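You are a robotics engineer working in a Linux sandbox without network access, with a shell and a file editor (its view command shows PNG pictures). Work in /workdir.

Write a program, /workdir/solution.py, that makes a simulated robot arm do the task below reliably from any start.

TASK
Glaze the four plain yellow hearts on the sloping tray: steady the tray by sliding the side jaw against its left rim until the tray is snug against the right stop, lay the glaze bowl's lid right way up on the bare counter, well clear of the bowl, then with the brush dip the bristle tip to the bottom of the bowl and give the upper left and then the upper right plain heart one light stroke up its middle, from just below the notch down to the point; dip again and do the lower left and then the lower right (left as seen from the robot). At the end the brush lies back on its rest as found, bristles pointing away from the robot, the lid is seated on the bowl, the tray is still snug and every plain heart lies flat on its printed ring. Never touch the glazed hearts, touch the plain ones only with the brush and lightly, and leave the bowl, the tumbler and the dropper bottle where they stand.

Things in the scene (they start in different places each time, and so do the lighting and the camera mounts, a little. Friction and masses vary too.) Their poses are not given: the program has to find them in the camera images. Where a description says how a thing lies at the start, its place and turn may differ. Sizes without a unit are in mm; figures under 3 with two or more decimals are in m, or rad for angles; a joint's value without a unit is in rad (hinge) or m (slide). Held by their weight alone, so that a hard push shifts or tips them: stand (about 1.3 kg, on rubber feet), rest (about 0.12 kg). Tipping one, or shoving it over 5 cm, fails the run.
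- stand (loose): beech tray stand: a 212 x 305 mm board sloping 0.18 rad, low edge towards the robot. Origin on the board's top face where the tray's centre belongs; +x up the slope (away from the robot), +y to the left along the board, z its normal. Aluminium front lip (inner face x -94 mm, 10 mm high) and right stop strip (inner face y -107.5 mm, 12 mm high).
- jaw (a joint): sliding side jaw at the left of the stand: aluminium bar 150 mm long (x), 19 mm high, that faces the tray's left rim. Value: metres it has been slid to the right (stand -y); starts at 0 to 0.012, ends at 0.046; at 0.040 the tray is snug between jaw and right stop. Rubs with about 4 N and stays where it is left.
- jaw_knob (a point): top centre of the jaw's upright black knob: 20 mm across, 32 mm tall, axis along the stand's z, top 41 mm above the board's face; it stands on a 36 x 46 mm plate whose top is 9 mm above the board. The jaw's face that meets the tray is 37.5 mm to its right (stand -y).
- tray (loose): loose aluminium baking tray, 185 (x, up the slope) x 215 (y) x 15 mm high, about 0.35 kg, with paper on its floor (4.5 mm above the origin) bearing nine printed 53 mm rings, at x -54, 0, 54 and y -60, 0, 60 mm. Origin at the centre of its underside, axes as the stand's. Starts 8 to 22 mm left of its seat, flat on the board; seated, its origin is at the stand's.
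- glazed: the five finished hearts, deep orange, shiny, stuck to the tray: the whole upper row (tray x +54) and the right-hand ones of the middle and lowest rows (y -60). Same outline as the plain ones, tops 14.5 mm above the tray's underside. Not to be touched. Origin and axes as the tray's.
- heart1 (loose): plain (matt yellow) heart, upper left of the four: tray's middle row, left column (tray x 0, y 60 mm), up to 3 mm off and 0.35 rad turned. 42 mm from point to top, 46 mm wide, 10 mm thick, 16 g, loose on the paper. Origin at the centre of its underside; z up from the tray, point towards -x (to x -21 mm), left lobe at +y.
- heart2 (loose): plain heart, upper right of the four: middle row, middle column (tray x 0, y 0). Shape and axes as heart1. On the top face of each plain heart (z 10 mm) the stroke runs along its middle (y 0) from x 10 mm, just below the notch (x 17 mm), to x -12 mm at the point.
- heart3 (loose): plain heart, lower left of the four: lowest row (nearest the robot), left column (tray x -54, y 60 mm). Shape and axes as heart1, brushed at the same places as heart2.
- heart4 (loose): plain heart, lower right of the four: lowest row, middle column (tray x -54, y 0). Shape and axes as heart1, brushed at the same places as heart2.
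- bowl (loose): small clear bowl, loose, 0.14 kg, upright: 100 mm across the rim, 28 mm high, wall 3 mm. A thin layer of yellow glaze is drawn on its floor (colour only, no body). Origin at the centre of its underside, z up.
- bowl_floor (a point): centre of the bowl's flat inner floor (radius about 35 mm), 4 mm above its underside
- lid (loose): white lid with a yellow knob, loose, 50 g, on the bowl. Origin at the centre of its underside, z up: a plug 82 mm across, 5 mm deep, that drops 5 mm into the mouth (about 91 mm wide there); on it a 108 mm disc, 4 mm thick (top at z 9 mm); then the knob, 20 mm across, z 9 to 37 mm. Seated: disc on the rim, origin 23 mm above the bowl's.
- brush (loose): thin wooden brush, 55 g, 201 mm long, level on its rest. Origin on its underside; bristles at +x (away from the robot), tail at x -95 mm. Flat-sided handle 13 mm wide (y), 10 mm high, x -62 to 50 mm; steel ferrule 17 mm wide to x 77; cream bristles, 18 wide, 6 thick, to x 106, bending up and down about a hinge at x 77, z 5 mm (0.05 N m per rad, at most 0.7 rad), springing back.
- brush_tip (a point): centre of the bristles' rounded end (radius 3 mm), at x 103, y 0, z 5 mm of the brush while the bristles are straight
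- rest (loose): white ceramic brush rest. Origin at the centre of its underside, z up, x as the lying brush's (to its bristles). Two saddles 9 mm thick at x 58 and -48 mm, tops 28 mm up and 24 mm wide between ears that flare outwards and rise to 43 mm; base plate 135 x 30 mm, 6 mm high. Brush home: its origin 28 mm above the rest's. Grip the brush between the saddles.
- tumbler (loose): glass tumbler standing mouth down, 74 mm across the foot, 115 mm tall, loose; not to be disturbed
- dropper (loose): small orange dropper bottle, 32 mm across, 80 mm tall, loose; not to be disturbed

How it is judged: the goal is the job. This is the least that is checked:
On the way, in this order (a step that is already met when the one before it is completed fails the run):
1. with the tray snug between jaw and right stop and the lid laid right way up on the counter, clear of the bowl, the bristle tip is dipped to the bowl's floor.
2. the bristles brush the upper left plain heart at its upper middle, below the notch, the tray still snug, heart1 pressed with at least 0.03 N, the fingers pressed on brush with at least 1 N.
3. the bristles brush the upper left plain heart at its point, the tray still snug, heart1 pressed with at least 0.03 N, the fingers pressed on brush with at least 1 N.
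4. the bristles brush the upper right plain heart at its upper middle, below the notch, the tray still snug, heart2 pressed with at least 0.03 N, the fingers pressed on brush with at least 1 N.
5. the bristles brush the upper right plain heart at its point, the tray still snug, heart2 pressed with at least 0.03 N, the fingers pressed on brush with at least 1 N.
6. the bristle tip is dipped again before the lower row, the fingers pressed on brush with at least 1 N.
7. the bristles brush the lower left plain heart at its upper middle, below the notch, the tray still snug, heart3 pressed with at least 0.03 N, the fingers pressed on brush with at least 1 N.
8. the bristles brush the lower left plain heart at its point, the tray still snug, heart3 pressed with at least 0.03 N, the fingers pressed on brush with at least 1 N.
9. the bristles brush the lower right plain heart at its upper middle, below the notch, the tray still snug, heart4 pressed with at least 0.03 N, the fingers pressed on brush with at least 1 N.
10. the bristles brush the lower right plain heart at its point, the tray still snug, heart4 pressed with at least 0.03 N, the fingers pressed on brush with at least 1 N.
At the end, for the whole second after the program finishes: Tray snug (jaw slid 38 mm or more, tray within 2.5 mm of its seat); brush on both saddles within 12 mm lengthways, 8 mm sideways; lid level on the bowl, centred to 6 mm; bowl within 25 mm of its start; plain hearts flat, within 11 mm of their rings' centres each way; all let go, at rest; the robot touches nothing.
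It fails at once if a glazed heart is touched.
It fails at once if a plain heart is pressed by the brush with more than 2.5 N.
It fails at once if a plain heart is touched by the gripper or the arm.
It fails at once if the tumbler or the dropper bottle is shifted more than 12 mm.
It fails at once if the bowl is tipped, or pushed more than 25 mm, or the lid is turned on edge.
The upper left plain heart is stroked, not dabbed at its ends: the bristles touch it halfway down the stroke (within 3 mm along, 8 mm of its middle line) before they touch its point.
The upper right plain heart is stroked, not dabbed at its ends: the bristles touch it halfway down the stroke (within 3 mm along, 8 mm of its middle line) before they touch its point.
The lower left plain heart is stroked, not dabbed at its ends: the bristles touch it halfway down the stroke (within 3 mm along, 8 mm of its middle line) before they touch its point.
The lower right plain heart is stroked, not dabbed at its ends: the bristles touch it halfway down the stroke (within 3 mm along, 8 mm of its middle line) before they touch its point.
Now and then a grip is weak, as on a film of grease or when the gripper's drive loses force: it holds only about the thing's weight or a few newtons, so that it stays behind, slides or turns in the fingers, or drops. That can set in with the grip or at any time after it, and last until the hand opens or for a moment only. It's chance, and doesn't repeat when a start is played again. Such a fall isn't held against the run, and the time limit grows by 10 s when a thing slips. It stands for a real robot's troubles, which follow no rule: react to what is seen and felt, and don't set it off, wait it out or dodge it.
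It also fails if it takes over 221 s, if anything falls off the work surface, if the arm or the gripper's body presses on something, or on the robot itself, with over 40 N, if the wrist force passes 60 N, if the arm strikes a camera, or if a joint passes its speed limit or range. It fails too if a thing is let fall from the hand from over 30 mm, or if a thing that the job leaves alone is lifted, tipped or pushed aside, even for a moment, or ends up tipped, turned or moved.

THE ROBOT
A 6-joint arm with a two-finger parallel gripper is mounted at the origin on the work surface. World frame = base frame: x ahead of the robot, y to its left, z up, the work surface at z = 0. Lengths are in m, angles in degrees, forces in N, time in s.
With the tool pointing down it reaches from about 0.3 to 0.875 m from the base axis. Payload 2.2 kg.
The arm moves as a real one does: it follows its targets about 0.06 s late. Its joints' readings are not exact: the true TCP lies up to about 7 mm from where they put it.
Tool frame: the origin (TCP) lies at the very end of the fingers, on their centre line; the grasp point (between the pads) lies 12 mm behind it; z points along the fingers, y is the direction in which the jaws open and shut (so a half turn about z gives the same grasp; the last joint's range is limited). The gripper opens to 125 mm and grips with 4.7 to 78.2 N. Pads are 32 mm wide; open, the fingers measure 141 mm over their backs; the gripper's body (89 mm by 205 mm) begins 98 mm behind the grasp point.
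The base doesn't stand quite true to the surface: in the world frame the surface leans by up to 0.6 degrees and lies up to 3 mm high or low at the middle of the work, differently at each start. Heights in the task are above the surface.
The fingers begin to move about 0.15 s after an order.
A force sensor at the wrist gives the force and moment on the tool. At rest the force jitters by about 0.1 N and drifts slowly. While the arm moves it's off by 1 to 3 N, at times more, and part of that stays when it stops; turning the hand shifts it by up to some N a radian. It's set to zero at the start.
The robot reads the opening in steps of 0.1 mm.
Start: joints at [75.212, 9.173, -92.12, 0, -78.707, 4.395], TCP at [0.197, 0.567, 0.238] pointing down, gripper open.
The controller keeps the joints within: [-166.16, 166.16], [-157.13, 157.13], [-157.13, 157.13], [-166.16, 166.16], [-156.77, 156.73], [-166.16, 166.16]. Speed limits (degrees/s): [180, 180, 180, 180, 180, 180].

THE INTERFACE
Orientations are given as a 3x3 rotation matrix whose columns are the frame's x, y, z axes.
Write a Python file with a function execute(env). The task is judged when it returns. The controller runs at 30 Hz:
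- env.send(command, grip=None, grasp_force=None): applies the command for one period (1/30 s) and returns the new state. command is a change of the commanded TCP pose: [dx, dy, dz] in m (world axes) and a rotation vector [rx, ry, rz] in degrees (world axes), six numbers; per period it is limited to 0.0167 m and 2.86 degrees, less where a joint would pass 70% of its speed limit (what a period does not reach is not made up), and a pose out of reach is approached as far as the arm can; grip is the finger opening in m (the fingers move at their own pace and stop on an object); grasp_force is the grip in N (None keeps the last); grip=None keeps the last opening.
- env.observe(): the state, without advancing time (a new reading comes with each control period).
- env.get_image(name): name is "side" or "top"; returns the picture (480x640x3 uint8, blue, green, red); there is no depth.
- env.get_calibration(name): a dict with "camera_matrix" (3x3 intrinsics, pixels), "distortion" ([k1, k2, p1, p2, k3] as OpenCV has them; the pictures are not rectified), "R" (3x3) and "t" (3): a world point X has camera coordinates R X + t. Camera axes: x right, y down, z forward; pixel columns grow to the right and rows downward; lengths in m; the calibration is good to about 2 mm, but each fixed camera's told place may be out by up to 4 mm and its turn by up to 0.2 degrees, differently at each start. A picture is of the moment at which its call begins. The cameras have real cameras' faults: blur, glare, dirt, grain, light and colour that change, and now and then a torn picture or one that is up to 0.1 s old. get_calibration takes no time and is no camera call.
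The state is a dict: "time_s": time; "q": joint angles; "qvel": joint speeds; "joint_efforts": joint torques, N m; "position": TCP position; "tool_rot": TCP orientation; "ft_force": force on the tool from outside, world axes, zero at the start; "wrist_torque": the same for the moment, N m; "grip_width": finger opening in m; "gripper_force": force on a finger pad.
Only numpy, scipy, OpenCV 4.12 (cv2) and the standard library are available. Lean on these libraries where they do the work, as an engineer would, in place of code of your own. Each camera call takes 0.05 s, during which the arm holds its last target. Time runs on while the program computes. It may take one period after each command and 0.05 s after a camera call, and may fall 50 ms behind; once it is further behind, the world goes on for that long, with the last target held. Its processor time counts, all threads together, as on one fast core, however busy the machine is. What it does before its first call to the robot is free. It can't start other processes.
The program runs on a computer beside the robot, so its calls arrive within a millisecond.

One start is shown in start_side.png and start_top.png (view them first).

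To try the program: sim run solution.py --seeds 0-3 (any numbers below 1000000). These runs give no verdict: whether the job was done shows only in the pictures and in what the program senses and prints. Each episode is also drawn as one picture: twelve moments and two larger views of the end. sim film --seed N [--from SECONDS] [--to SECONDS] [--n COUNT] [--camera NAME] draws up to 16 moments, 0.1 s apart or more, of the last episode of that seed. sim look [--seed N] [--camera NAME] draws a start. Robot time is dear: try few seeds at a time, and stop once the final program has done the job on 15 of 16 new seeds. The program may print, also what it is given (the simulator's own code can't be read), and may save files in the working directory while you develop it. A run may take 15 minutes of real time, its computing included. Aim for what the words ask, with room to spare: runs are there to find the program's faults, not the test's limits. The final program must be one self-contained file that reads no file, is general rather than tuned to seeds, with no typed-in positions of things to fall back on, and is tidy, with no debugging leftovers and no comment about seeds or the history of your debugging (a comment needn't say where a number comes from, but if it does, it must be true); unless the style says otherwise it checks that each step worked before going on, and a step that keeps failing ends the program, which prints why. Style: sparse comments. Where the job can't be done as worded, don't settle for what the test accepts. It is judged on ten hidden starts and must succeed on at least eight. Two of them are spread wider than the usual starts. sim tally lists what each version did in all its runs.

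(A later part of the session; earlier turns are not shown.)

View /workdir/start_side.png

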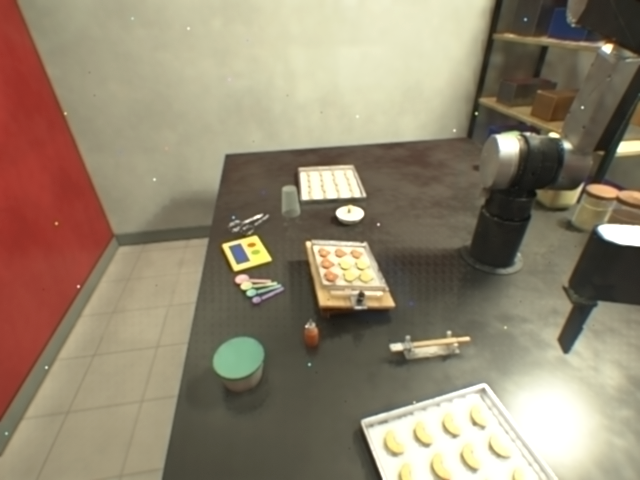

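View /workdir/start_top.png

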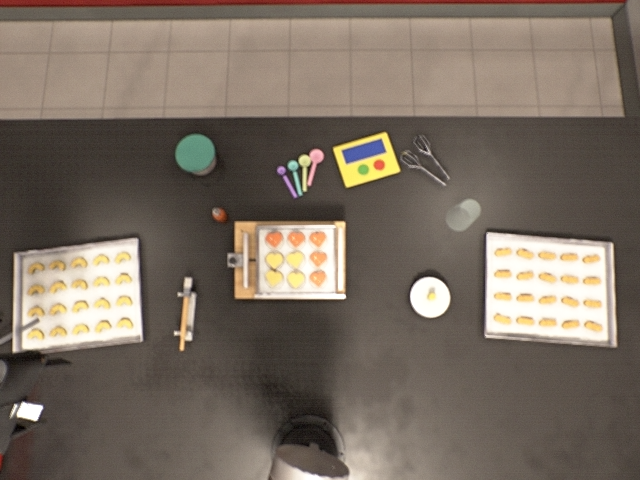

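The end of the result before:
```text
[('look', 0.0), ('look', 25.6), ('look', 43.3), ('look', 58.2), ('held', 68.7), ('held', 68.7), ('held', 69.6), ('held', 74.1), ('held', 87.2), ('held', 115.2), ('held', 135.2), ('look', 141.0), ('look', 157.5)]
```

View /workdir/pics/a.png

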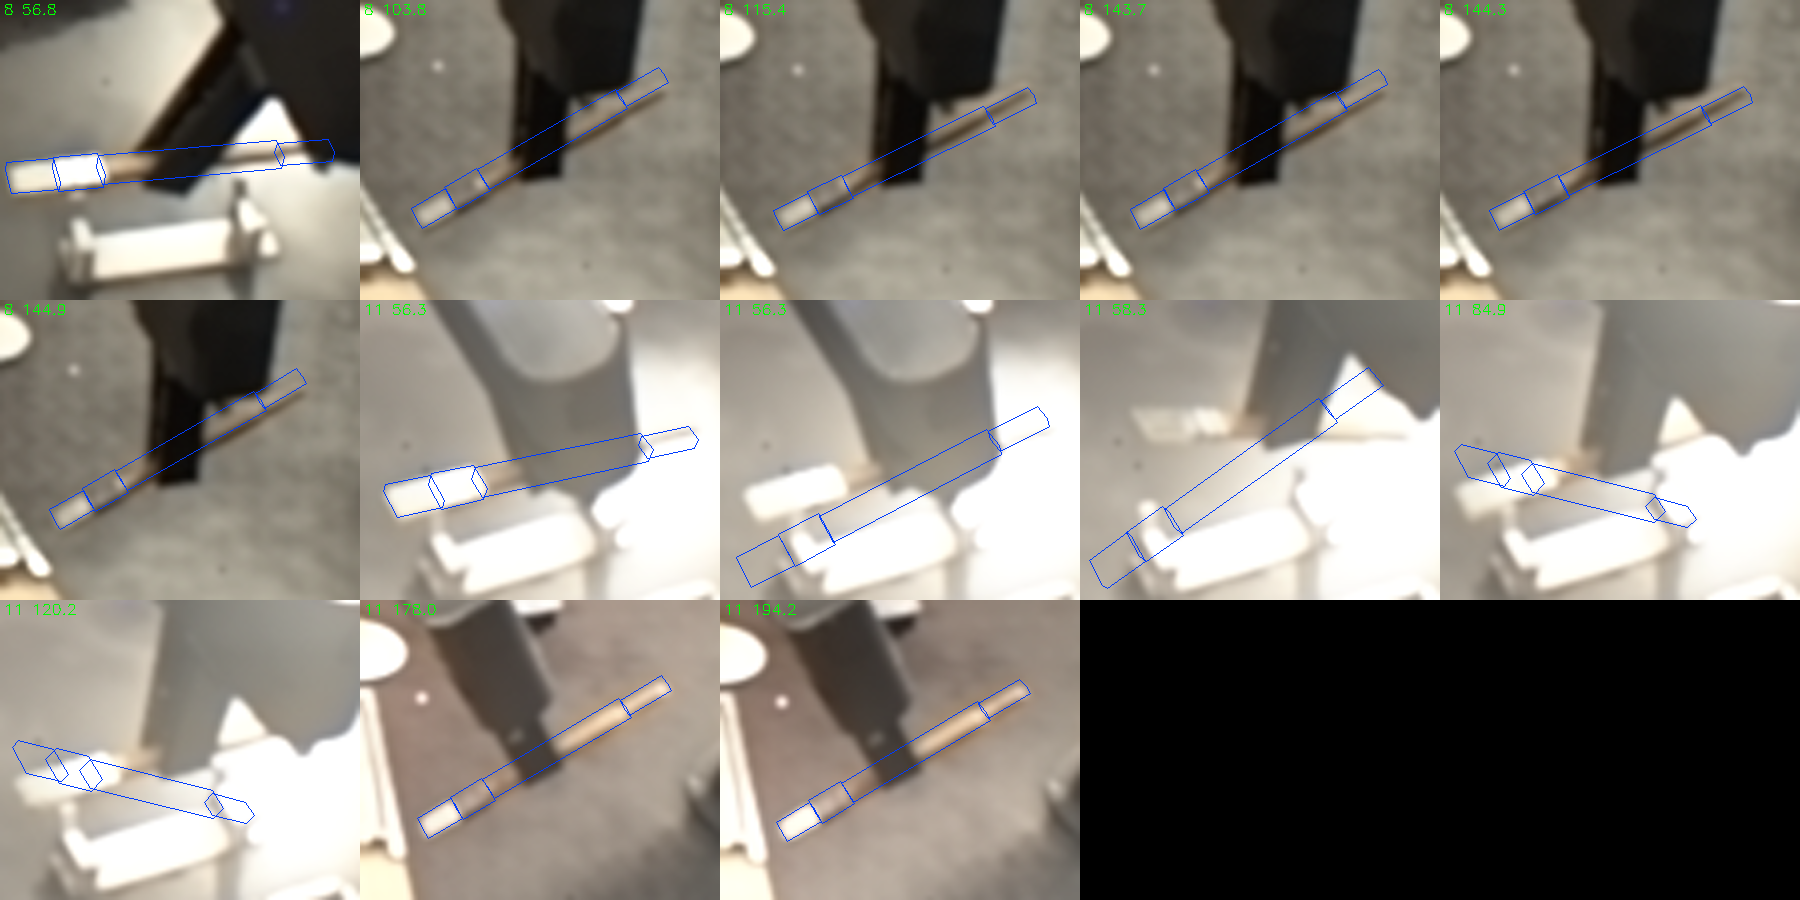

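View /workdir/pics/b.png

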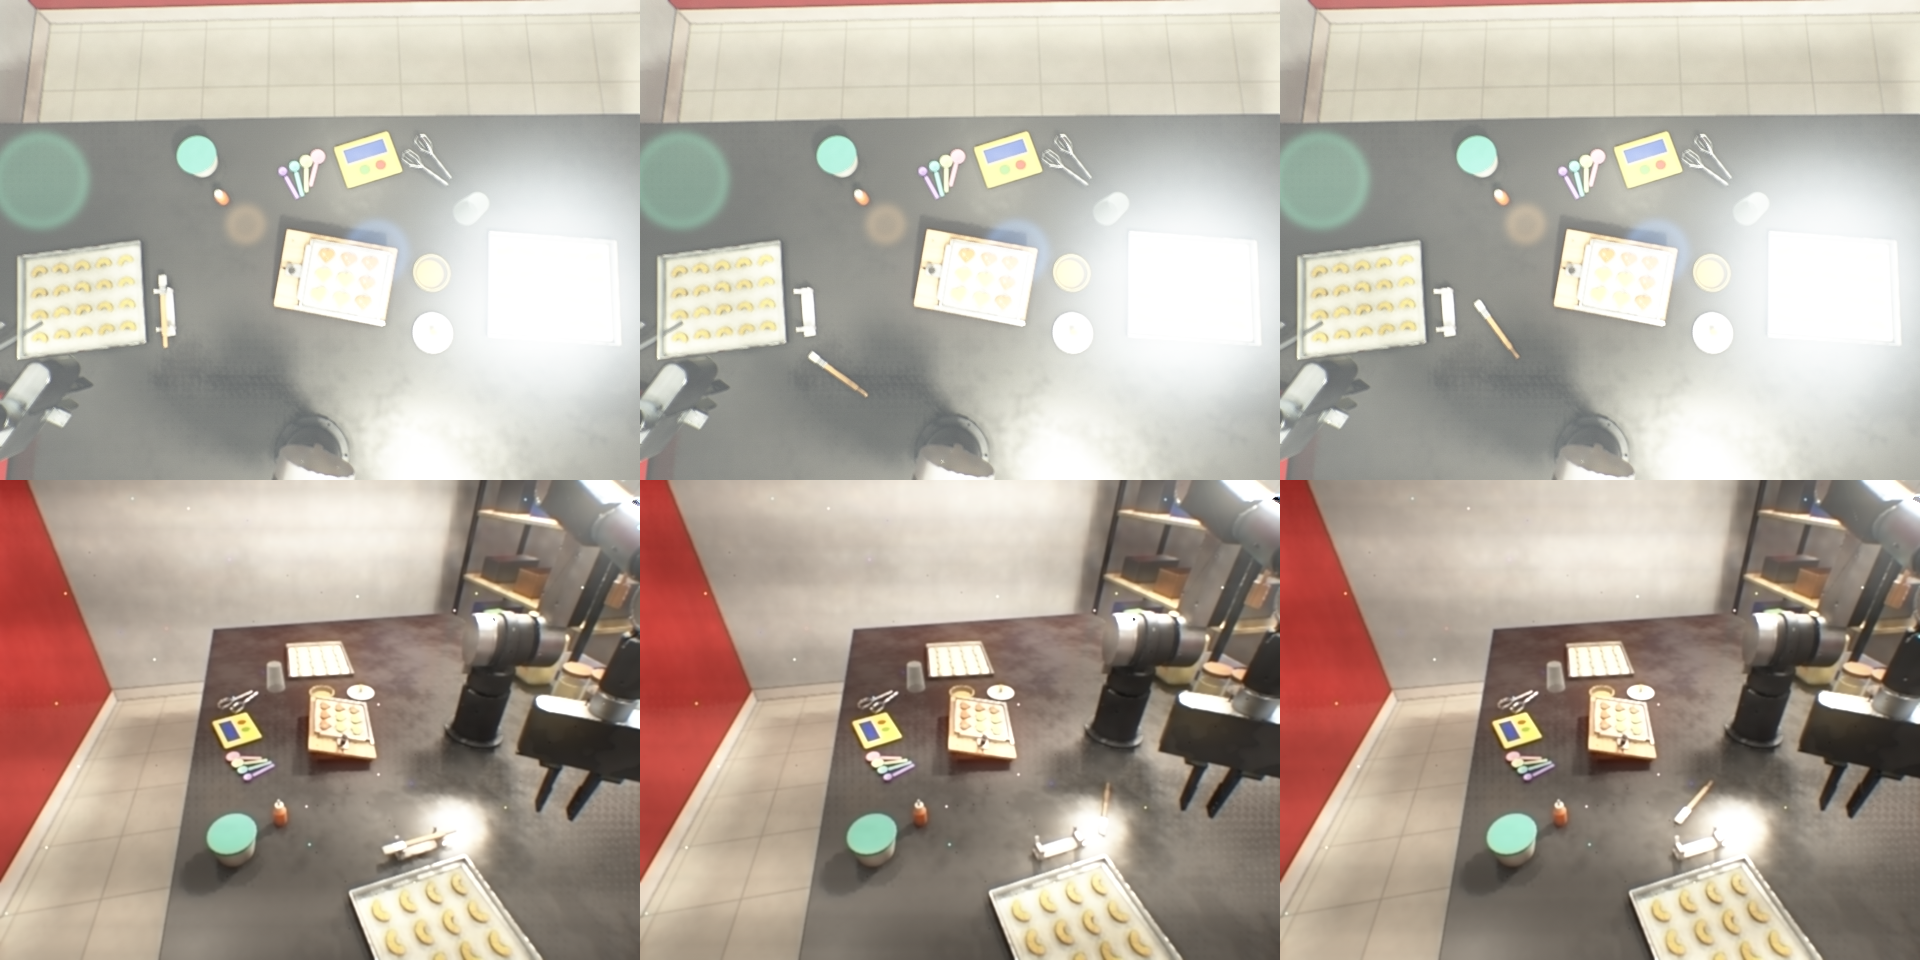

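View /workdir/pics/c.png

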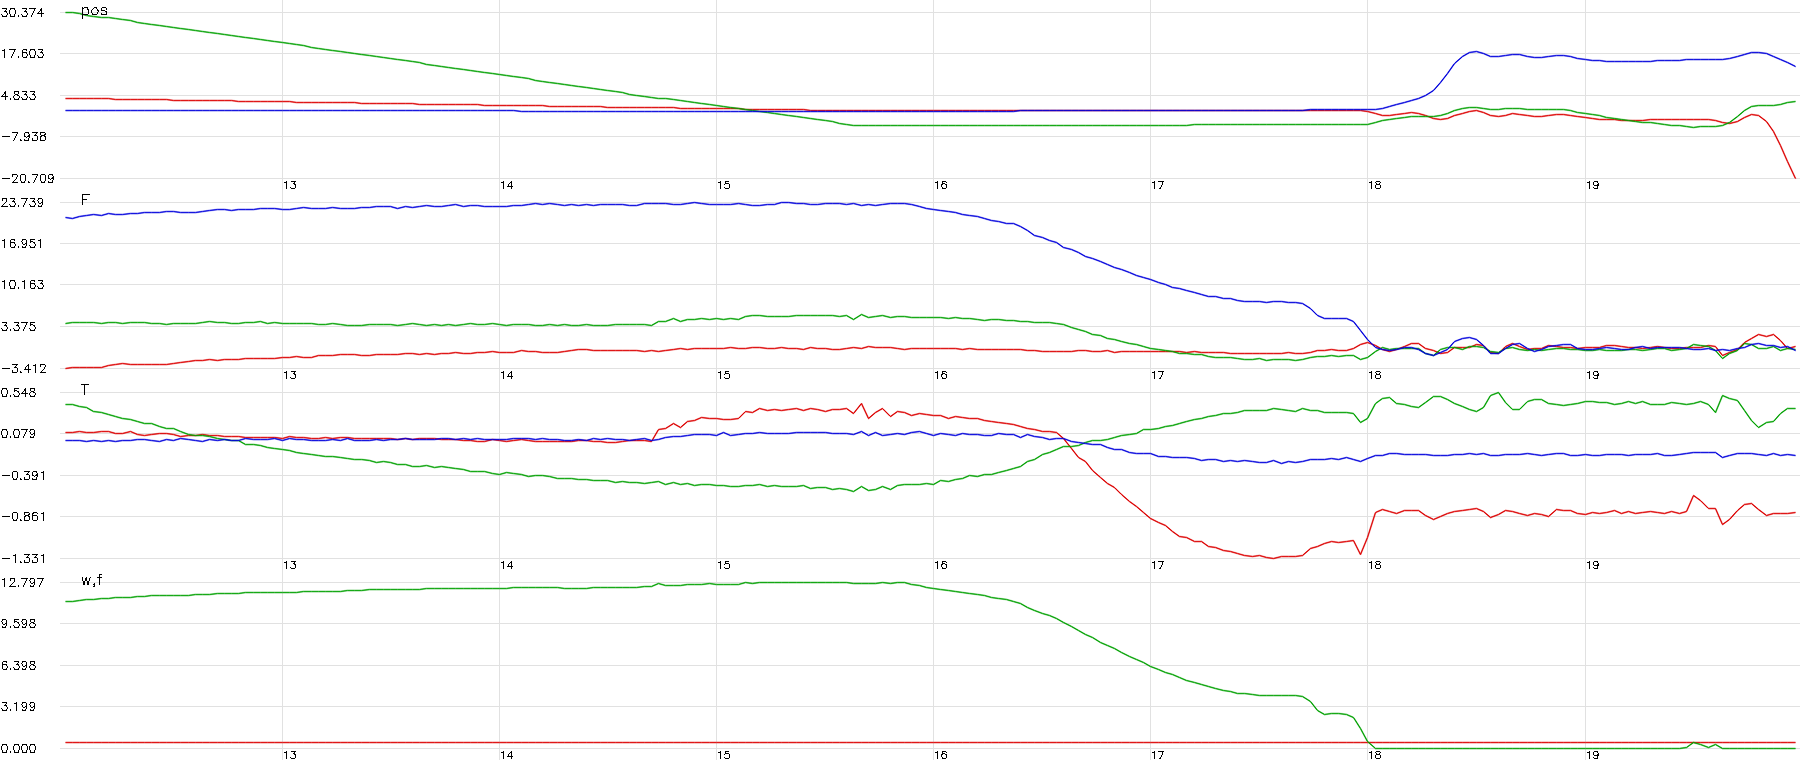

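```bash
cd /workdir; sed -i 's/, s\[.position.\],s\[.q.\])/)/' probe.py; sim run probe.py --seeds 12-43 > log0; python3 - <<'E'
import re,os
t=open('log0').read()
for m in re.finditer(r'seed (\d+):.*?(/workdir/data/p_\d+\.pkl)',t,re.S): os.rename(m[2],f'data/s{m[1]}.pkl')
E
python3 - <<'E'
s=open('/workdir/part2.py').read()
a=s.index("def find_lid");b=s.index("def fit_bowl")
s=s[:a]+'''def find_lid(top, height, allowed):
    """Centre of the lid, supposing its underside is at the given height."""
    plan = Plan(top, height + 8)
    blue, green, red = cv2.split(cv2.blur(plan.bgr, (15, 15)))
    tint = (np.abs(green - red) + np.abs(green - blue)) / (green + 20)
    match = plan.match(plan.bgr.max(2), plan.template(LID[:1], {"disc": 1.0}, 63, 63))
    score, x, y = plan.peak((match - 0.5 * tint) * allowed)
    if score < 0.45:
        raise Failed("the lid is not to be seen")
    return fit([top], lambda x, y: placed(pose(x, y, height), LID), (x, y), (1, 1))


'''+s[b:]
s=s.replace("    cost = Plan.distance(wish) + 8 * np.maximum(radius - room, 0)","    glare = cv2.dilate(bgr.min(2), np.ones((35, 35)))\n    cost = Plan.distance(wish) + 8 * np.maximum(radius - room, 0) + 4 * np.maximum(glare - 215, 0)")
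open('/workdir/part2.py','w').write(s)
s=open('/workdir/part4.py').read()
s=s.replace('''        self.lid = self.bowl = find_lid(self.top, LID_SEAT)
        clear = (Plan.distance(self.stand) > 150) & (Plan.distance((0, 0)) < 800)
''','''        clear = (Plan.distance(self.stand) > 150) & (Plan.distance((0, 0)) < 830) & (Plan.distance((0, 0)) > 250)
        self.lid = self.bowl = find_lid(self.top, LID_SEAT, clear)
''').replace('''        self.lid = find_lid(self.top, LID_SEAT)
        self.lid = find_lid(self.top, self.lid_height())''','''        near = np.minimum(Plan.distance(self.bowl), Plan.distance(self.lid_place)) < 170
        self.lid = find_lid(self.top, LID_SEAT, near)
        self.lid = find_lid(self.top, self.lid_height(), near)''')
open('/workdir/part4.py','w').write(s)
E
cat > t9.py <<'E'
exec(open('t1.py').read())
A=[];pk=Plan.peak.__func__;sc=[]
def peak(cls,s):
    r=pk(cls,s);f=sys._getframe(1).f_code.co_name
    if f=='find_lid': sc.append((r[0],pk(cls,s*(Plan.distance(r[1:])>60))[0]))
    if f=='find_rest': sc.append((r[0],pk(cls,s*(Plan.distance(r[1:])>100))[0]))
    return r
Plan.peak=classmethod(peak)
for i in range(int(sys.argv[1]),int(sys.argv[2])):
    j=Job(Env(i));sc.clear()
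    try:j.survey()
    except Failed as e: print(i,e);continue
    tray=stand_pose(*j.stand[:3])@pose(0,j.stand[3]);H=fit_hearts(j.top,tray,RINGS)
    print(i,j.stand,j.rest,j.lid,(j.lid_place-j.bowl).round(),'lid',np.array(sc[0]),'rest',np.max(sc[1:],0),np.abs(H-RINGS).max(0))
    A.append(overlay(j.top,placed(tray,tray_model(H))+resting_model(*j.rest)+placed(pose(*j.lid,23),LID)+placed(pose(*j.lid_place),LID),(480,0,30),380,200,1.25))
while len(A)%4:A.append(A[0]*0)
cv2.imwrite(f'pics/s{sys.argv[1]}.png',np.vstack([np.hstack(A[k:k+4]) for k in range(0,len(A),4)]))
E
export OMP_NUM_THREADS=1 OPENBLAS_NUM_THREADS=1; (python3 t9.py 0 12 > o1 & python3 t9.py 12 44 > o2 & wait); cat o1 o2
```

View /workdir/pics/s12.png

```text
0 [471.35  31.87  -0.19  15.2    6.31] [386.12 296.72  -0.  ] [ 561.79 -310.5 ] [-166.    1.] lid [0.91 0.75] rest [0.67 0.29] [4.7  1.6  0.34]
1 [591.77 117.     0.18  20.08   3.77] [367.02 377.44  -0.33] [ 618.84 -317.35] [-166.   -1.] lid [0.93 0.67] rest [0.57 0.27] [2.62 2.18 0.35]
2 [581.55 -80.95  -0.16   7.21   8.85] [424.97 260.58   0.02] [ 449.02 -324.67] [-167.    1.] lid [0.86 0.63] rest [0.62 0.32] [0.94 5.32 0.26]
3 [558.59 -16.89   0.04  13.25   4.07] [449.02 406.36  -0.13] [ 458.77 -355.5 ] [-168.   -1.] lid [0.91 0.67] rest [0.59 0.26] [3.57 1.27 0.33]
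4 [558.77  17.33  -0.17  21.49  -2.59] [487.04 396.98  -0.01] [ 490.21 -312.03] [-166.    0.] lid [0.9  0.61] rest [0.68 0.28] [4.6  2.98 0.38]
5 [584.31  27.02  -0.09  11.72   5.97] [484.87 257.12   0.2 ] [ 503.94 -315.43] [-168.    0.] lid [0.95 0.68] rest [0.5  0.27] [5.14 2.4  0.1 ]
6 [570.79 100.23  -0.05  18.54   2.61] [430.65 410.69   0.32] [ 474.01 -315.55] [-165.    1.] lid [0.9  0.65] rest [0.64 0.29] [4.62 3.83 0.34]
7 [606.31 -50.42  -0.11   8.42  13.68] [429.98 295.93  -0.1 ] [ 601.58 -307.06] [-167.    1.] lid [0.87 0.63] rest [0.62 0.29] [2.65 1.89 0.35]
8 [544.5  -51.87   0.11  17.09   4.1 ] [483.76 362.21  -0.01] [ 533.99 -382.18] [-165.   -2.] lid [0.88 0.63] rest [0.57 0.29] [2.55 1.95 0.34]
9 [590.19  41.35   0.11  17.85   6.29] [428.8  374.59  -0.28] [ 440.77 -336.28] [-168.    0.] lid [0.92 0.67] rest [0.51 0.27] [3.1  3.71 0.38]
10 [567.75 -48.55  -0.14  18.25   5.79] [470.41 378.94  -0.25] [ 517.29 -279.63] [-166.    1.] lid [0.89 0.7 ] rest [0.71 0.28] [3.79 2.5  0.27]
11 [460.64 -97.41  -0.19  12.48   0.18] [375.98 408.64   0.1 ] [ 481.2  -336.73] [-166.    1.] lid [0.83 0.8 ] rest [0.44 0.27] [4.33 2.1  0.44]
12 [550.88  24.93  -0.13  24.04   3.85] [456.54 387.34  -0.34] [ 583.91 -277.  ] [-167.    1.] lid [0.87 0.46] rest [0.64 0.28] [3.26 4.94 0.35]
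13 [592.69  20.93  -0.09  14.66   2.27] [485.69 373.63   0.14] [ 542.92 -331.76] [-168.   -1.] lid [0.86 0.67] rest [0.63 0.34] [3.   4.04 0.31]
14 [528.55   7.34   0.15  22.01  -3.78] [419.14 248.14   0.17] [ 608.93 -199.63] [-165.  -16.] lid [0.9  0.55] rest [0.6  0.31] [1.85 1.95 0.19]
15 [580.89  31.47  -0.18  20.67   6.65] [476.03 287.01  -0.17] [ 523.47 -193.37] [-166.    1.] lid [0.87 0.58] rest [0.64 0.31] [2.42 3.49 0.19]
16 [552.14  38.98  -0.06  25.26  -3.2 ] [454.43 270.3    0.25] [ 429.73 -332.39] [-166.   -1.] lid [0.82 0.56] rest [0.59 0.3 ] [2.25 3.88 0.29]
17 [469.77 -49.94  -0.05  12.59   5.33] [538.3  306.79   0.01] [ 544.09 -391.11] [-166.    1.] lid [0.91 0.69] rest [0.62 0.29] [3.82 3.06 0.32]
18 [605.54 -55.15  -0.17  17.97   1.86] [455.92 287.05   0.23] [ 501.91 -321.47] [-166.    0.] lid [0.89 0.71] rest [0.52 0.27] [6.73 4.38 0.4 ]
19 [578.28  33.84  -0.17  22.27   5.16] [493.46 336.67  -0.04] [ 439.21 -231.4 ] [-166.    0.] lid [0.88 0.5 ] rest [0.6  0.28] [2.57 0.78 0.34]
20 [569.08 -90.03   0.01  12.34   3.17] [368.39 273.16   0.19] [ 560.46 -335.09] [-167.   -1.] lid [0.92 0.66] rest [0.55 0.32] [2.73 2.12 0.18]
21 [523.24 -48.25  -0.16  13.96   8.  ] [528.51 238.    -0.23] [ 600.   -343.08] [-165.    1.] lid [0.86 0.53] rest [0.68 0.27] [3.25 1.94 0.25]
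22 [576.25  45.07   0.06  18.73   7.23] [505.69 338.34  -0.06] [ 452.09 -326.87] [-167.   -0.] lid [0.85 0.65] rest [0.67 0.29] [1.49 1.72 0.09]
23 [588.01  25.49  -0.16  12.98   6.32] [414.8  351.    -0.23] [ 428.89 -280.32] [-168.    1.] lid [0.85 0.6 ] rest [0.65 0.3 ] [1.74 1.52 0.32]
24 [491.39  60.61   0.    18.14  -0.68] [429.15 415.67  -0.24] [ 605.65 -293.09] [-168.   -1.] lid [0.83 0.63] rest [0.58 0.29] [4.01 2.84 0.37]
25 [ 637.19 -101.75   -0.05   26.06   -0.92] [478.28 242.47  -0.2 ] [ 477.2  -367.59] [-165.   -1.] lid [0.89 0.42] rest [0.63 0.29] [2.88 1.61 0.17]
26 [542.18  95.61   0.08  17.8    1.17] [416.75 339.49   0.13] [ 551.85 -212.35] [-168.   -1.] lid [0.94 0.55] rest [0.54 0.29] [3.65 1.6  0.37]
27 [624.74 -57.74  -0.07  10.38   8.88] [556.73 227.19  -0.31] [ 632.75 -238.51] [-168.   -4.] lid [0.8  0.55] rest [0.67 0.28] [2.06 2.27 0.29]
28 [637.2    8.36  -0.18  23.44  -0.79] [390.28 326.69   0.3 ] [ 581.84 -195.14] [-168.    0.] lid [0.84 0.51] rest [0.64 0.34] [3.64 2.25 0.33]
29 [539.96 -71.27  -0.09  11.45   3.54] [538.75 321.19  -0.22] [ 621.11 -345.79] [-165.    1.] lid [0.82 0.57] rest [0.61 0.27] [1.78 2.68 0.39]
30 [483.89   3.1    0.04  17.97  10.06] [439.61 307.77  -0.25] [ 479.59 -338.  ] [-168.   -1.] lid [0.88 0.47] rest [0.63 0.3 ] [1.59 4.5  0.32]
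31 [612.05 -16.08  -0.01  11.08   6.47] [439.27 390.25   0.16] [ 651.78 -226.49] [-166.    1.] lid [0.9  0.66] rest [0.62 0.28] [1.18 3.04 0.27]
32 [635.04 -69.18  -0.07  19.78   4.75] [518.45 228.01   0.33] [ 591.26 -403.64] [-165.   -1.] lid [0.87 0.69] rest [0.63 0.28] [2.83 1.46 0.2 ]
33 [534.68 -50.42  -0.1   19.59   5.61] [525.25 327.06   0.15] [ 510.26 -276.6 ] [-165.    1.] lid [0.88 0.65] rest [0.74 0.3 ] [2.82 3.42 0.36]
34 [498.45  -2.35   0.06  24.84  -4.35] [391.85 329.29   0.01] [ 578.81 -356.18] [-168.   -1.] lid [0.81 0.36] rest [0.64 0.29] [3.49 1.81 0.27]
35 [474.6  127.92   0.18  14.45   0.49] [382.25 390.74   0.22] [ 585.18 -242.92] [-165.   -0.] lid [0.91 0.59] rest [0.71 0.28] [3.92 3.76 0.38]
36 [528.63 -76.45  -0.04  17.75   6.49] [393.88 221.73   0.27] [ 461.41 -347.94] [-167.   -0.] lid [0.87 0.56] rest [0.62 0.32] [3.42 2.03 0.27]
37 [537.52 -44.48   0.08  20.02   2.35] [361.76 373.26   0.05] [ 564.39 -261.77] [-165.    1.] lid [0.91 0.68] rest [0.44 0.28] [3.38 2.24 0.2 ]
38 [586.18 -43.18   0.05  24.31  -1.27] [392.29 246.23   0.3 ] [ 523.53 -382.68] [-167.   -1.] lid [0.88 0.49] rest [0.63 0.28] [1.41 3.14 0.25]
39 [599.78 -14.34  -0.08  12.61   5.92] [484.07 266.3    0.35] [ 428.06 -306.91] [-167.    1.] lid [0.89 0.58] rest [0.66 0.36] [2.04 2.58 0.27]
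40 [587.22 -28.37  -0.17  12.93  10.24] [434.02 231.06  -0.2 ] [ 534.73 -330.58] [-166.    1.] lid [0.89 0.66] rest [0.61 0.27] [2.7  2.06 0.3 ]
41 [581.23 -34.06   0.13  17.19   1.14] [552.04 211.34  -0.11] [ 613.77 -341.75] [-167.   -0.] lid [0.89 0.66] rest [0.64 0.3 ] [4.09 3.12 0.33]
42 [590.14 -72.64   0.08  22.21  -0.57] [520.8  396.31  -0.27] [ 546.95 -285.85] [-166.    1.] lid [0.86 0.65] rest [0.67 0.29] [2.4  2.64 0.19]
43 [603.03 -30.56   0.14  19.02   6.42] [385.83 215.43  -0.12] [ 479.6  -283.59] [-168.   -1.] lid [0.87 0.72] rest [0.65 0.28] [3.05 1.63 0.34]
```

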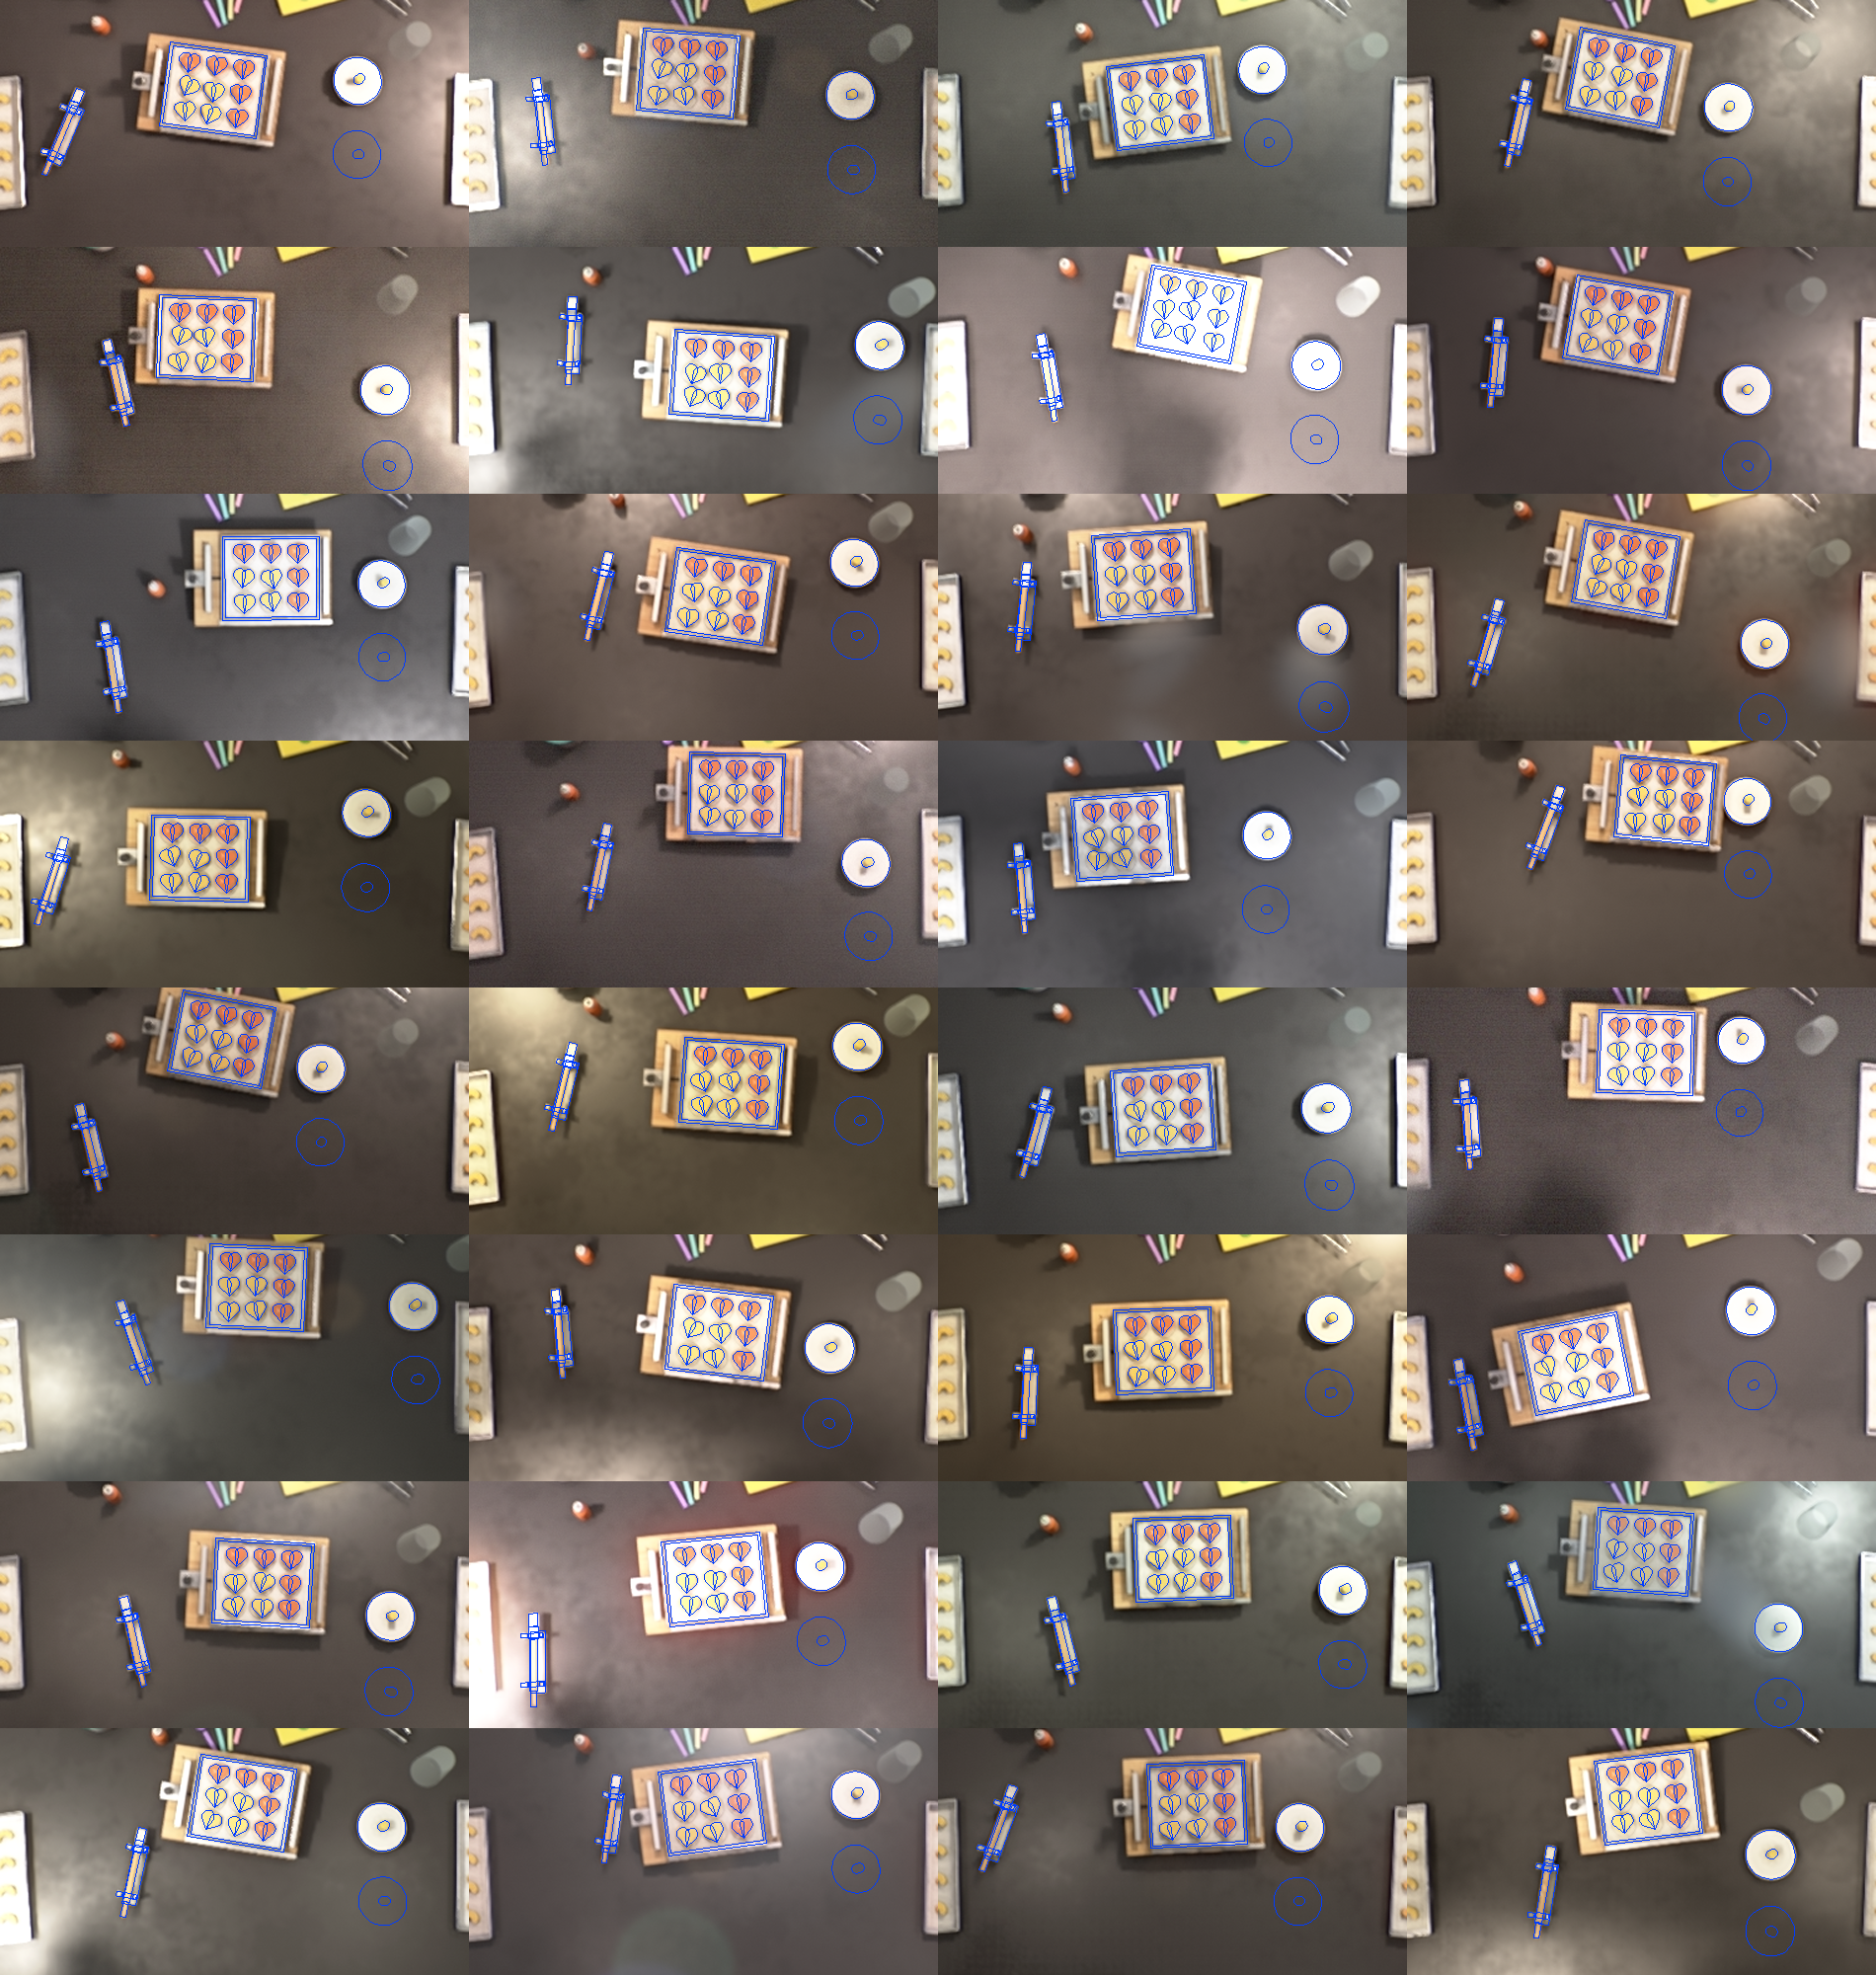

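```bash
cd /workdir; cat > t13.py <<'E'
exec(open('t1.py').read())
A=[]
for i in (18,37,11,12):
    j=Job(Env(i));j.survey();tray=stand_pose(*j.stand[:3])@pose(0,j.stand[3]);H=fit_hearts(j.top,tray,RINGS);print((H-RINGS).ravel())
    m=placed(tray,tray_model(H));a=overlay(j.top,[],tray[:3,3],90,80,5)
    w=warmth(j.top.image);j.top.image=np.dstack([np.clip(w*255/np.percentile(w,99.7)*1.5+20,0,255)]*3)
    A.append(np.vstack([a,overlay(j.top,m,tray[:3,3],90,80,5),overlay(j.side,m,tray[:3,3],90,80,5)]))
cv2.imwrite('pics/a.png',np.hstack(A))
E
python3 t13.py
cat > t14.py <<'E'
src=open('t1.py').read();exec(src)
B0=BRUSH
B1=[p for n,q in B0 for p in ((n+' side',q),(n,q[4:]))]
def boost(im,k): m=im.mean(-1,keepdims=True);return m+k*(im-m)
D=[]
for i in (3,4,5,6,7,8,10,11):
    k=0
    for s,top,side in load(i):
        if s['tag']=='look':
            k+=1
            if k==3: bd=side.image
        if s['tag']=='held' and s['pose'][2,3]>150:
            import copy;c=copy.copy(side);c.backdrop=bd;D.append((i,s,c))
for nm,B,k in(('base',B0,1),('faces',B1,1),('chroma',B0,2.5),('faces+chroma',B1,2.5)):
    BRUSH=B;print(nm)
    for i,s,c in D[::2]:
        c=copy.copy(c);c.image=boost(c.image,k);c.backdrop=boost(c.backdrop,k);r=[]
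        for d in((0,0,0),(3,-6,.04),(-5,5,-.3),(4,-4,.5)):
            P=s['brush']@about_grip(*d);Q=inv(s['brush'])@P@about_grip(*see_held_brush(c,s['pose'],P));r.append([*(apply(Q,TIP)-TIP)[[0,2]],pitch_of(Q)*57.3])
        print(' ',i,round(s['t']),np.round(r,1).ravel())
E
python3 t14.py
```

View /workdir/pics/a.png

```text
[-1.29  1.45  0.25  6.73  4.21  0.37  5.05  2.74 -0.37  5.99  4.38  0.4 ]
[-3.38  1.29 -0.17 -3.24  0.39 -0.14  1.61 -2.24 -0.2   0.44 -1.18  0.12]
[ 4.16 -0.23  0.14  3.09 -0.08  0.13  4.33  2.1   0.44  2.93  1.22 -0.12]
[ 0.71 -4.69 -0.35 -3.26 -1.33  0.    1.09 -4.94  0.15  1.15  0.2  -0.2 ]
base
  3 71 [-2.2 -0.6  0.9 -2.1 -0.3  0.8 -2.1 -0.9  1.  -2.3 -0.6  0.9]
  4 70 [-1.4 -0.2  2.  -1.3 -0.2  2.  -1.5 -0.2  2.3 -1.4 -0.2  2.1]
  5 71 [-2.4 -5.5  0.6 -2.5 -4.9  0.4 -2.9 -3.4 -0.1 -2.4 -4.7  0.3]
  6 69 [-1.9  0.9  0.9 -1.9  0.8  0.9 -2.   0.8  0.9 -2.   0.9  0.9]
  7 87 [-0.1  0.6 -0.6  0.1  0.7 -0.6  0.   0.6 -0.5 -0.   0.6 -0.6]
  8 104 [-2.5  3.2  4.7 -2.7  3.1  4.8 -2.8  3.3  4.6 -2.9  3.3  4.7]
  8 115 [-2.2  0.9  0.  -3.6  1.6  4.9 -2.9  1.6  5.  -2.8  1.7  4.9]
  8 144 [-0.3  0.7 -0.1 -0.9  1.   5.  -0.4  0.9  5.  -1.8  1.1  4.9]
  8 145 [-0.8  0.3  5.  -1.2  0.5  4.9 -1.3  0.5  5.   0.3  0.7  4.8]
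  8 161 [-3.2  2.5  4.6 -3.1  2.3  4.8 -3.3  2.6  4.6 -2.9  2.8  4.6]
  10 70 [-0.3 -4.4  0.6 -0.4 -4.5  0.7 -0.5 -4.5  0.6 -0.3 -4.4  0.6]
  10 131 [0.1 0.1 0.1 0.  0.1 0.1 0.2 0.1 0.1 0.3 0.2 0.1]
  11 194 [ 0.2  0.1  0.1  0.2 -0.1  0.1  0.3 -0.2  0.1  0.2 -0.2  0.3]
  11 214 [ 0.3  0.1 -0.   0.1  0.1  0.   0.3  0.1  0.1  0.3 -0.2  0. ]
  11 225 [-0.3 -0.7  0.2 -0.3 -0.5  0.2 -0.4 -0.6  0.3 -0.5 -0.4  0.2]
faces
  3 71 [-2.2 -0.3  1.4 -2.   0.   1.2 -2.2 -0.6  1.4 -2.2 -0.4  1.3]
  4 70 [-1.4 -2.6  0.5 -1.3 -2.6  0.5 -1.5 -2.6  2.8 -1.6 -2.9  2.1]
  5 71 [-2.3 -4.7  0.3 -2.5 -4.3  0.2 -2.6 -3.6 -0.  -2.3 -4.1  0.1]
  6 69 [-1.9  0.5 -0.6 -1.8  0.5 -0.6 -1.8  0.5 -0.5 -1.8  0.4 -0.6]
  7 87 [-0.2 -0.1 -1.3  0.1  0.1 -1.5 -0.1  0.2 -1.3 -0.   0.3 -1.3]
  8 104 [-2.4 -3.1  4.  -2.5 -3.1  4.1 -3.1  7.7  3.4 -3.1  7.3  3.4]
  8 115 [-2.2 -3.5  2.3 -3.1  5.9  0.9 -3.5  6.5  3.5 -3.4  5.9  3.7]
  8 144 [-0.5 -3.3  0.6 -0.7  5.7  1.5 -0.9  5.4  2.3 -0.7  5.   1.5]
  8 145 [-0.4  3.3  1.  -0.4  4.8  3.7  0.1  4.6  3.9 -0.6  4.5  4. ]
  8 161 [-3.1  7.4  3.2 -3.5  7.4  2.9 -3.1  7.4  2.2 -3.1  7.4  2.7]
  10 70 [-0.5 -4.7  0.3 -0.5 -4.7  0.1 -0.7 -4.7  0.3 -0.3 -4.3  0.3]
  10 131 [ 0.2  0.  -0.2  0.2  0.  -0.3  0.2  0.2 -0.3  0.1  0.  -0.2]
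  11 194 [-0.  -0.2  1.9  0.2 -1.8 -1.1  0.3 -2.6 -0.9  0.2 -0.8  2.1]
  11 214 [ 0.3 -2.6 -1.   0.2 -2.5 -1.1  0.1 -2.5  2.7  0.3 -2.6 -1. ]
  11 225 [-0.3 -2.9 -0.8 -0.2 -2.6 -0.9 -0.1 -2.8 -0.8 -0.3 -2.9 -0.8]
chroma
  3 71 [-100.7   65.5  -82.8  -97.4   67.3  -81.8 -135.3   77.1 -104.2  -58.8   91.5  -58.6]
  4 70 [-1.3 -0.1  1.7 -1.4 -0.1  1.7 -1.5 -0.   1.7 -1.3 -0.2  1.8]
  5 71 [-2.9 -3.3 -0.1 -2.6 -4.7  0.3 -2.8 -3.6 -0.  -2.4 -4.6  0.3]
  6 69 [-1.9  0.8  0.9 -2.   0.8  0.9 -1.9  0.9  0.9 -1.7  0.9  0.8]
  7 87 [-0.1  0.6 -0.6 -0.   0.7 -0.6 -0.2  0.9 -0.7  0.   0.7 -0.6]
  8 104 [ -93.    83.6  -77.4  -86.1   81.2  -74.7 -137.5   71.8 -101.7  -60.1   83.2  -57.5]
  8 115 [-2.2  0.8  0.1 -2.5  0.6  0.2 -3.   1.5  4.9 -2.7  1.4  4.9]
  8 144 [ -93.5   85.8  -78.1  -89.4   88.5  -77.4 -132.9   70.3 -101.   -72.8   72.8  -55.9]
  8 145 [ -85.5   79.   -74.5  -88.7   76.4  -75.9 -133.2   72.  -101.   -61.3   78.7  -53.7]
  8 161 [ -85.7   80.7  -74.6  -86.3   75.2  -74.6 -135.1   71.6 -101.7  -58.1   81.4  -55.9]
  10 70 [-0.3 -4.5  0.7 -0.4 -4.5  0.6 -0.5 -4.4  0.6 -0.4 -4.4  0.6]
  10 131 [0.1 0.1 0.1 0.1 0.2 0.  0.2 0.1 0.  0.1 0.1 0.1]
  11 194 [ 0.3 -0.1  0.1  0.2 -0.2  0.1  0.2 -0.1  0.   0.3 -0.1  0.1]
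  11 214 [ 0.3  0.1 -0.2  0.2  0.1 -0.1  0.4 -0.  -0.1  0.3 -0.1 -0.1]
  11 225 [-0.3 -0.2  0.  -0.3 -0.   0.  -0.5 -0.4  0.2 -0.4 -0.3  0.1]
faces+chroma
  3 71 [-100.    66.4  -82.7  -99.9   63.8  -82.6 -145.6   76.9 -109.6  -56.5   93.1  -58. ]
  4 70 [-1.4 -2.5  0.4 -1.4 -2.5  0.3 -1.4 -2.4  0.3 -1.4 -2.6  1. ]
  5 71 [-2.8 -3.2 -0.2 -2.4 -4.   0.1 -2.6 -3.6 -0.  -2.5 -3.9  0. ]
  6 69 [-1.9  0.5 -0.6 -1.8  0.5 -0.6 -1.8  0.5 -0.5 -1.8  0.4 -0.6]
  7 87 [-0.2  0.1 -1.4  0.   0.1 -1.5 -0.2  0.4 -1.5 -0.1  0.4 -1.5]
  8 104 [ -83.    75.4  -72.1  -80.    77.3  -71.6 -137.6   71.4 -102.6  -61.2   83.8  -58.1]
  8 115 [-1.9 -3.9  3.7 -2.4 -3.4  0.9 -2.9  6.4  2.2 -3.1  6.4  2.2]
  8 144 [ -80.6   72.4  -72.   -81.9   75.3  -72.8 -147.5   82.1 -104.8  -71.3   74.   -55.2]
  8 145 [ -85.3   73.2  -73.6  -81.4   64.1  -71.5 -147.9   81.4 -105.   -70.7   68.6  -53.8]
  8 161 [ -87.3   87.2  -75.8  -82.3   69.4  -71.8 -134.3   67.2 -102.3  -60.6   91.5  -58.1]
  10 70 [-0.4 -4.5  0.2 -0.5 -4.7  0.  -0.5 -4.8  0.3 -0.3 -4.5  0.3]
  10 131 [ 0.1 -0.1 -0.2  0.1  0.1 -0.3  0.2 -0.  -0.2  0.1  0.  -0.3]
  11 194 [ 0.  -0.2  1.8  0.3 -1.8 -1.1  0.3 -2.4 -0.9  0.2 -0.9  2. ]
  11 214 [ 0.3 -2.5 -1.1  0.3 -2.5 -1.1  0.2 -2.4 -0.6  0.3 -2.6 -1.1]
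  11 225 [-0.2 -2.9 -0.8 -0.2 -2.7 -0.9 -0.3 -2.8 -0.9 -0.3 -2.7 -0.9]
<string>:380: RuntimeWarning: divide by zero encountered in divide
<string>:380: RuntimeWarning: invalid value encountered in divide
```

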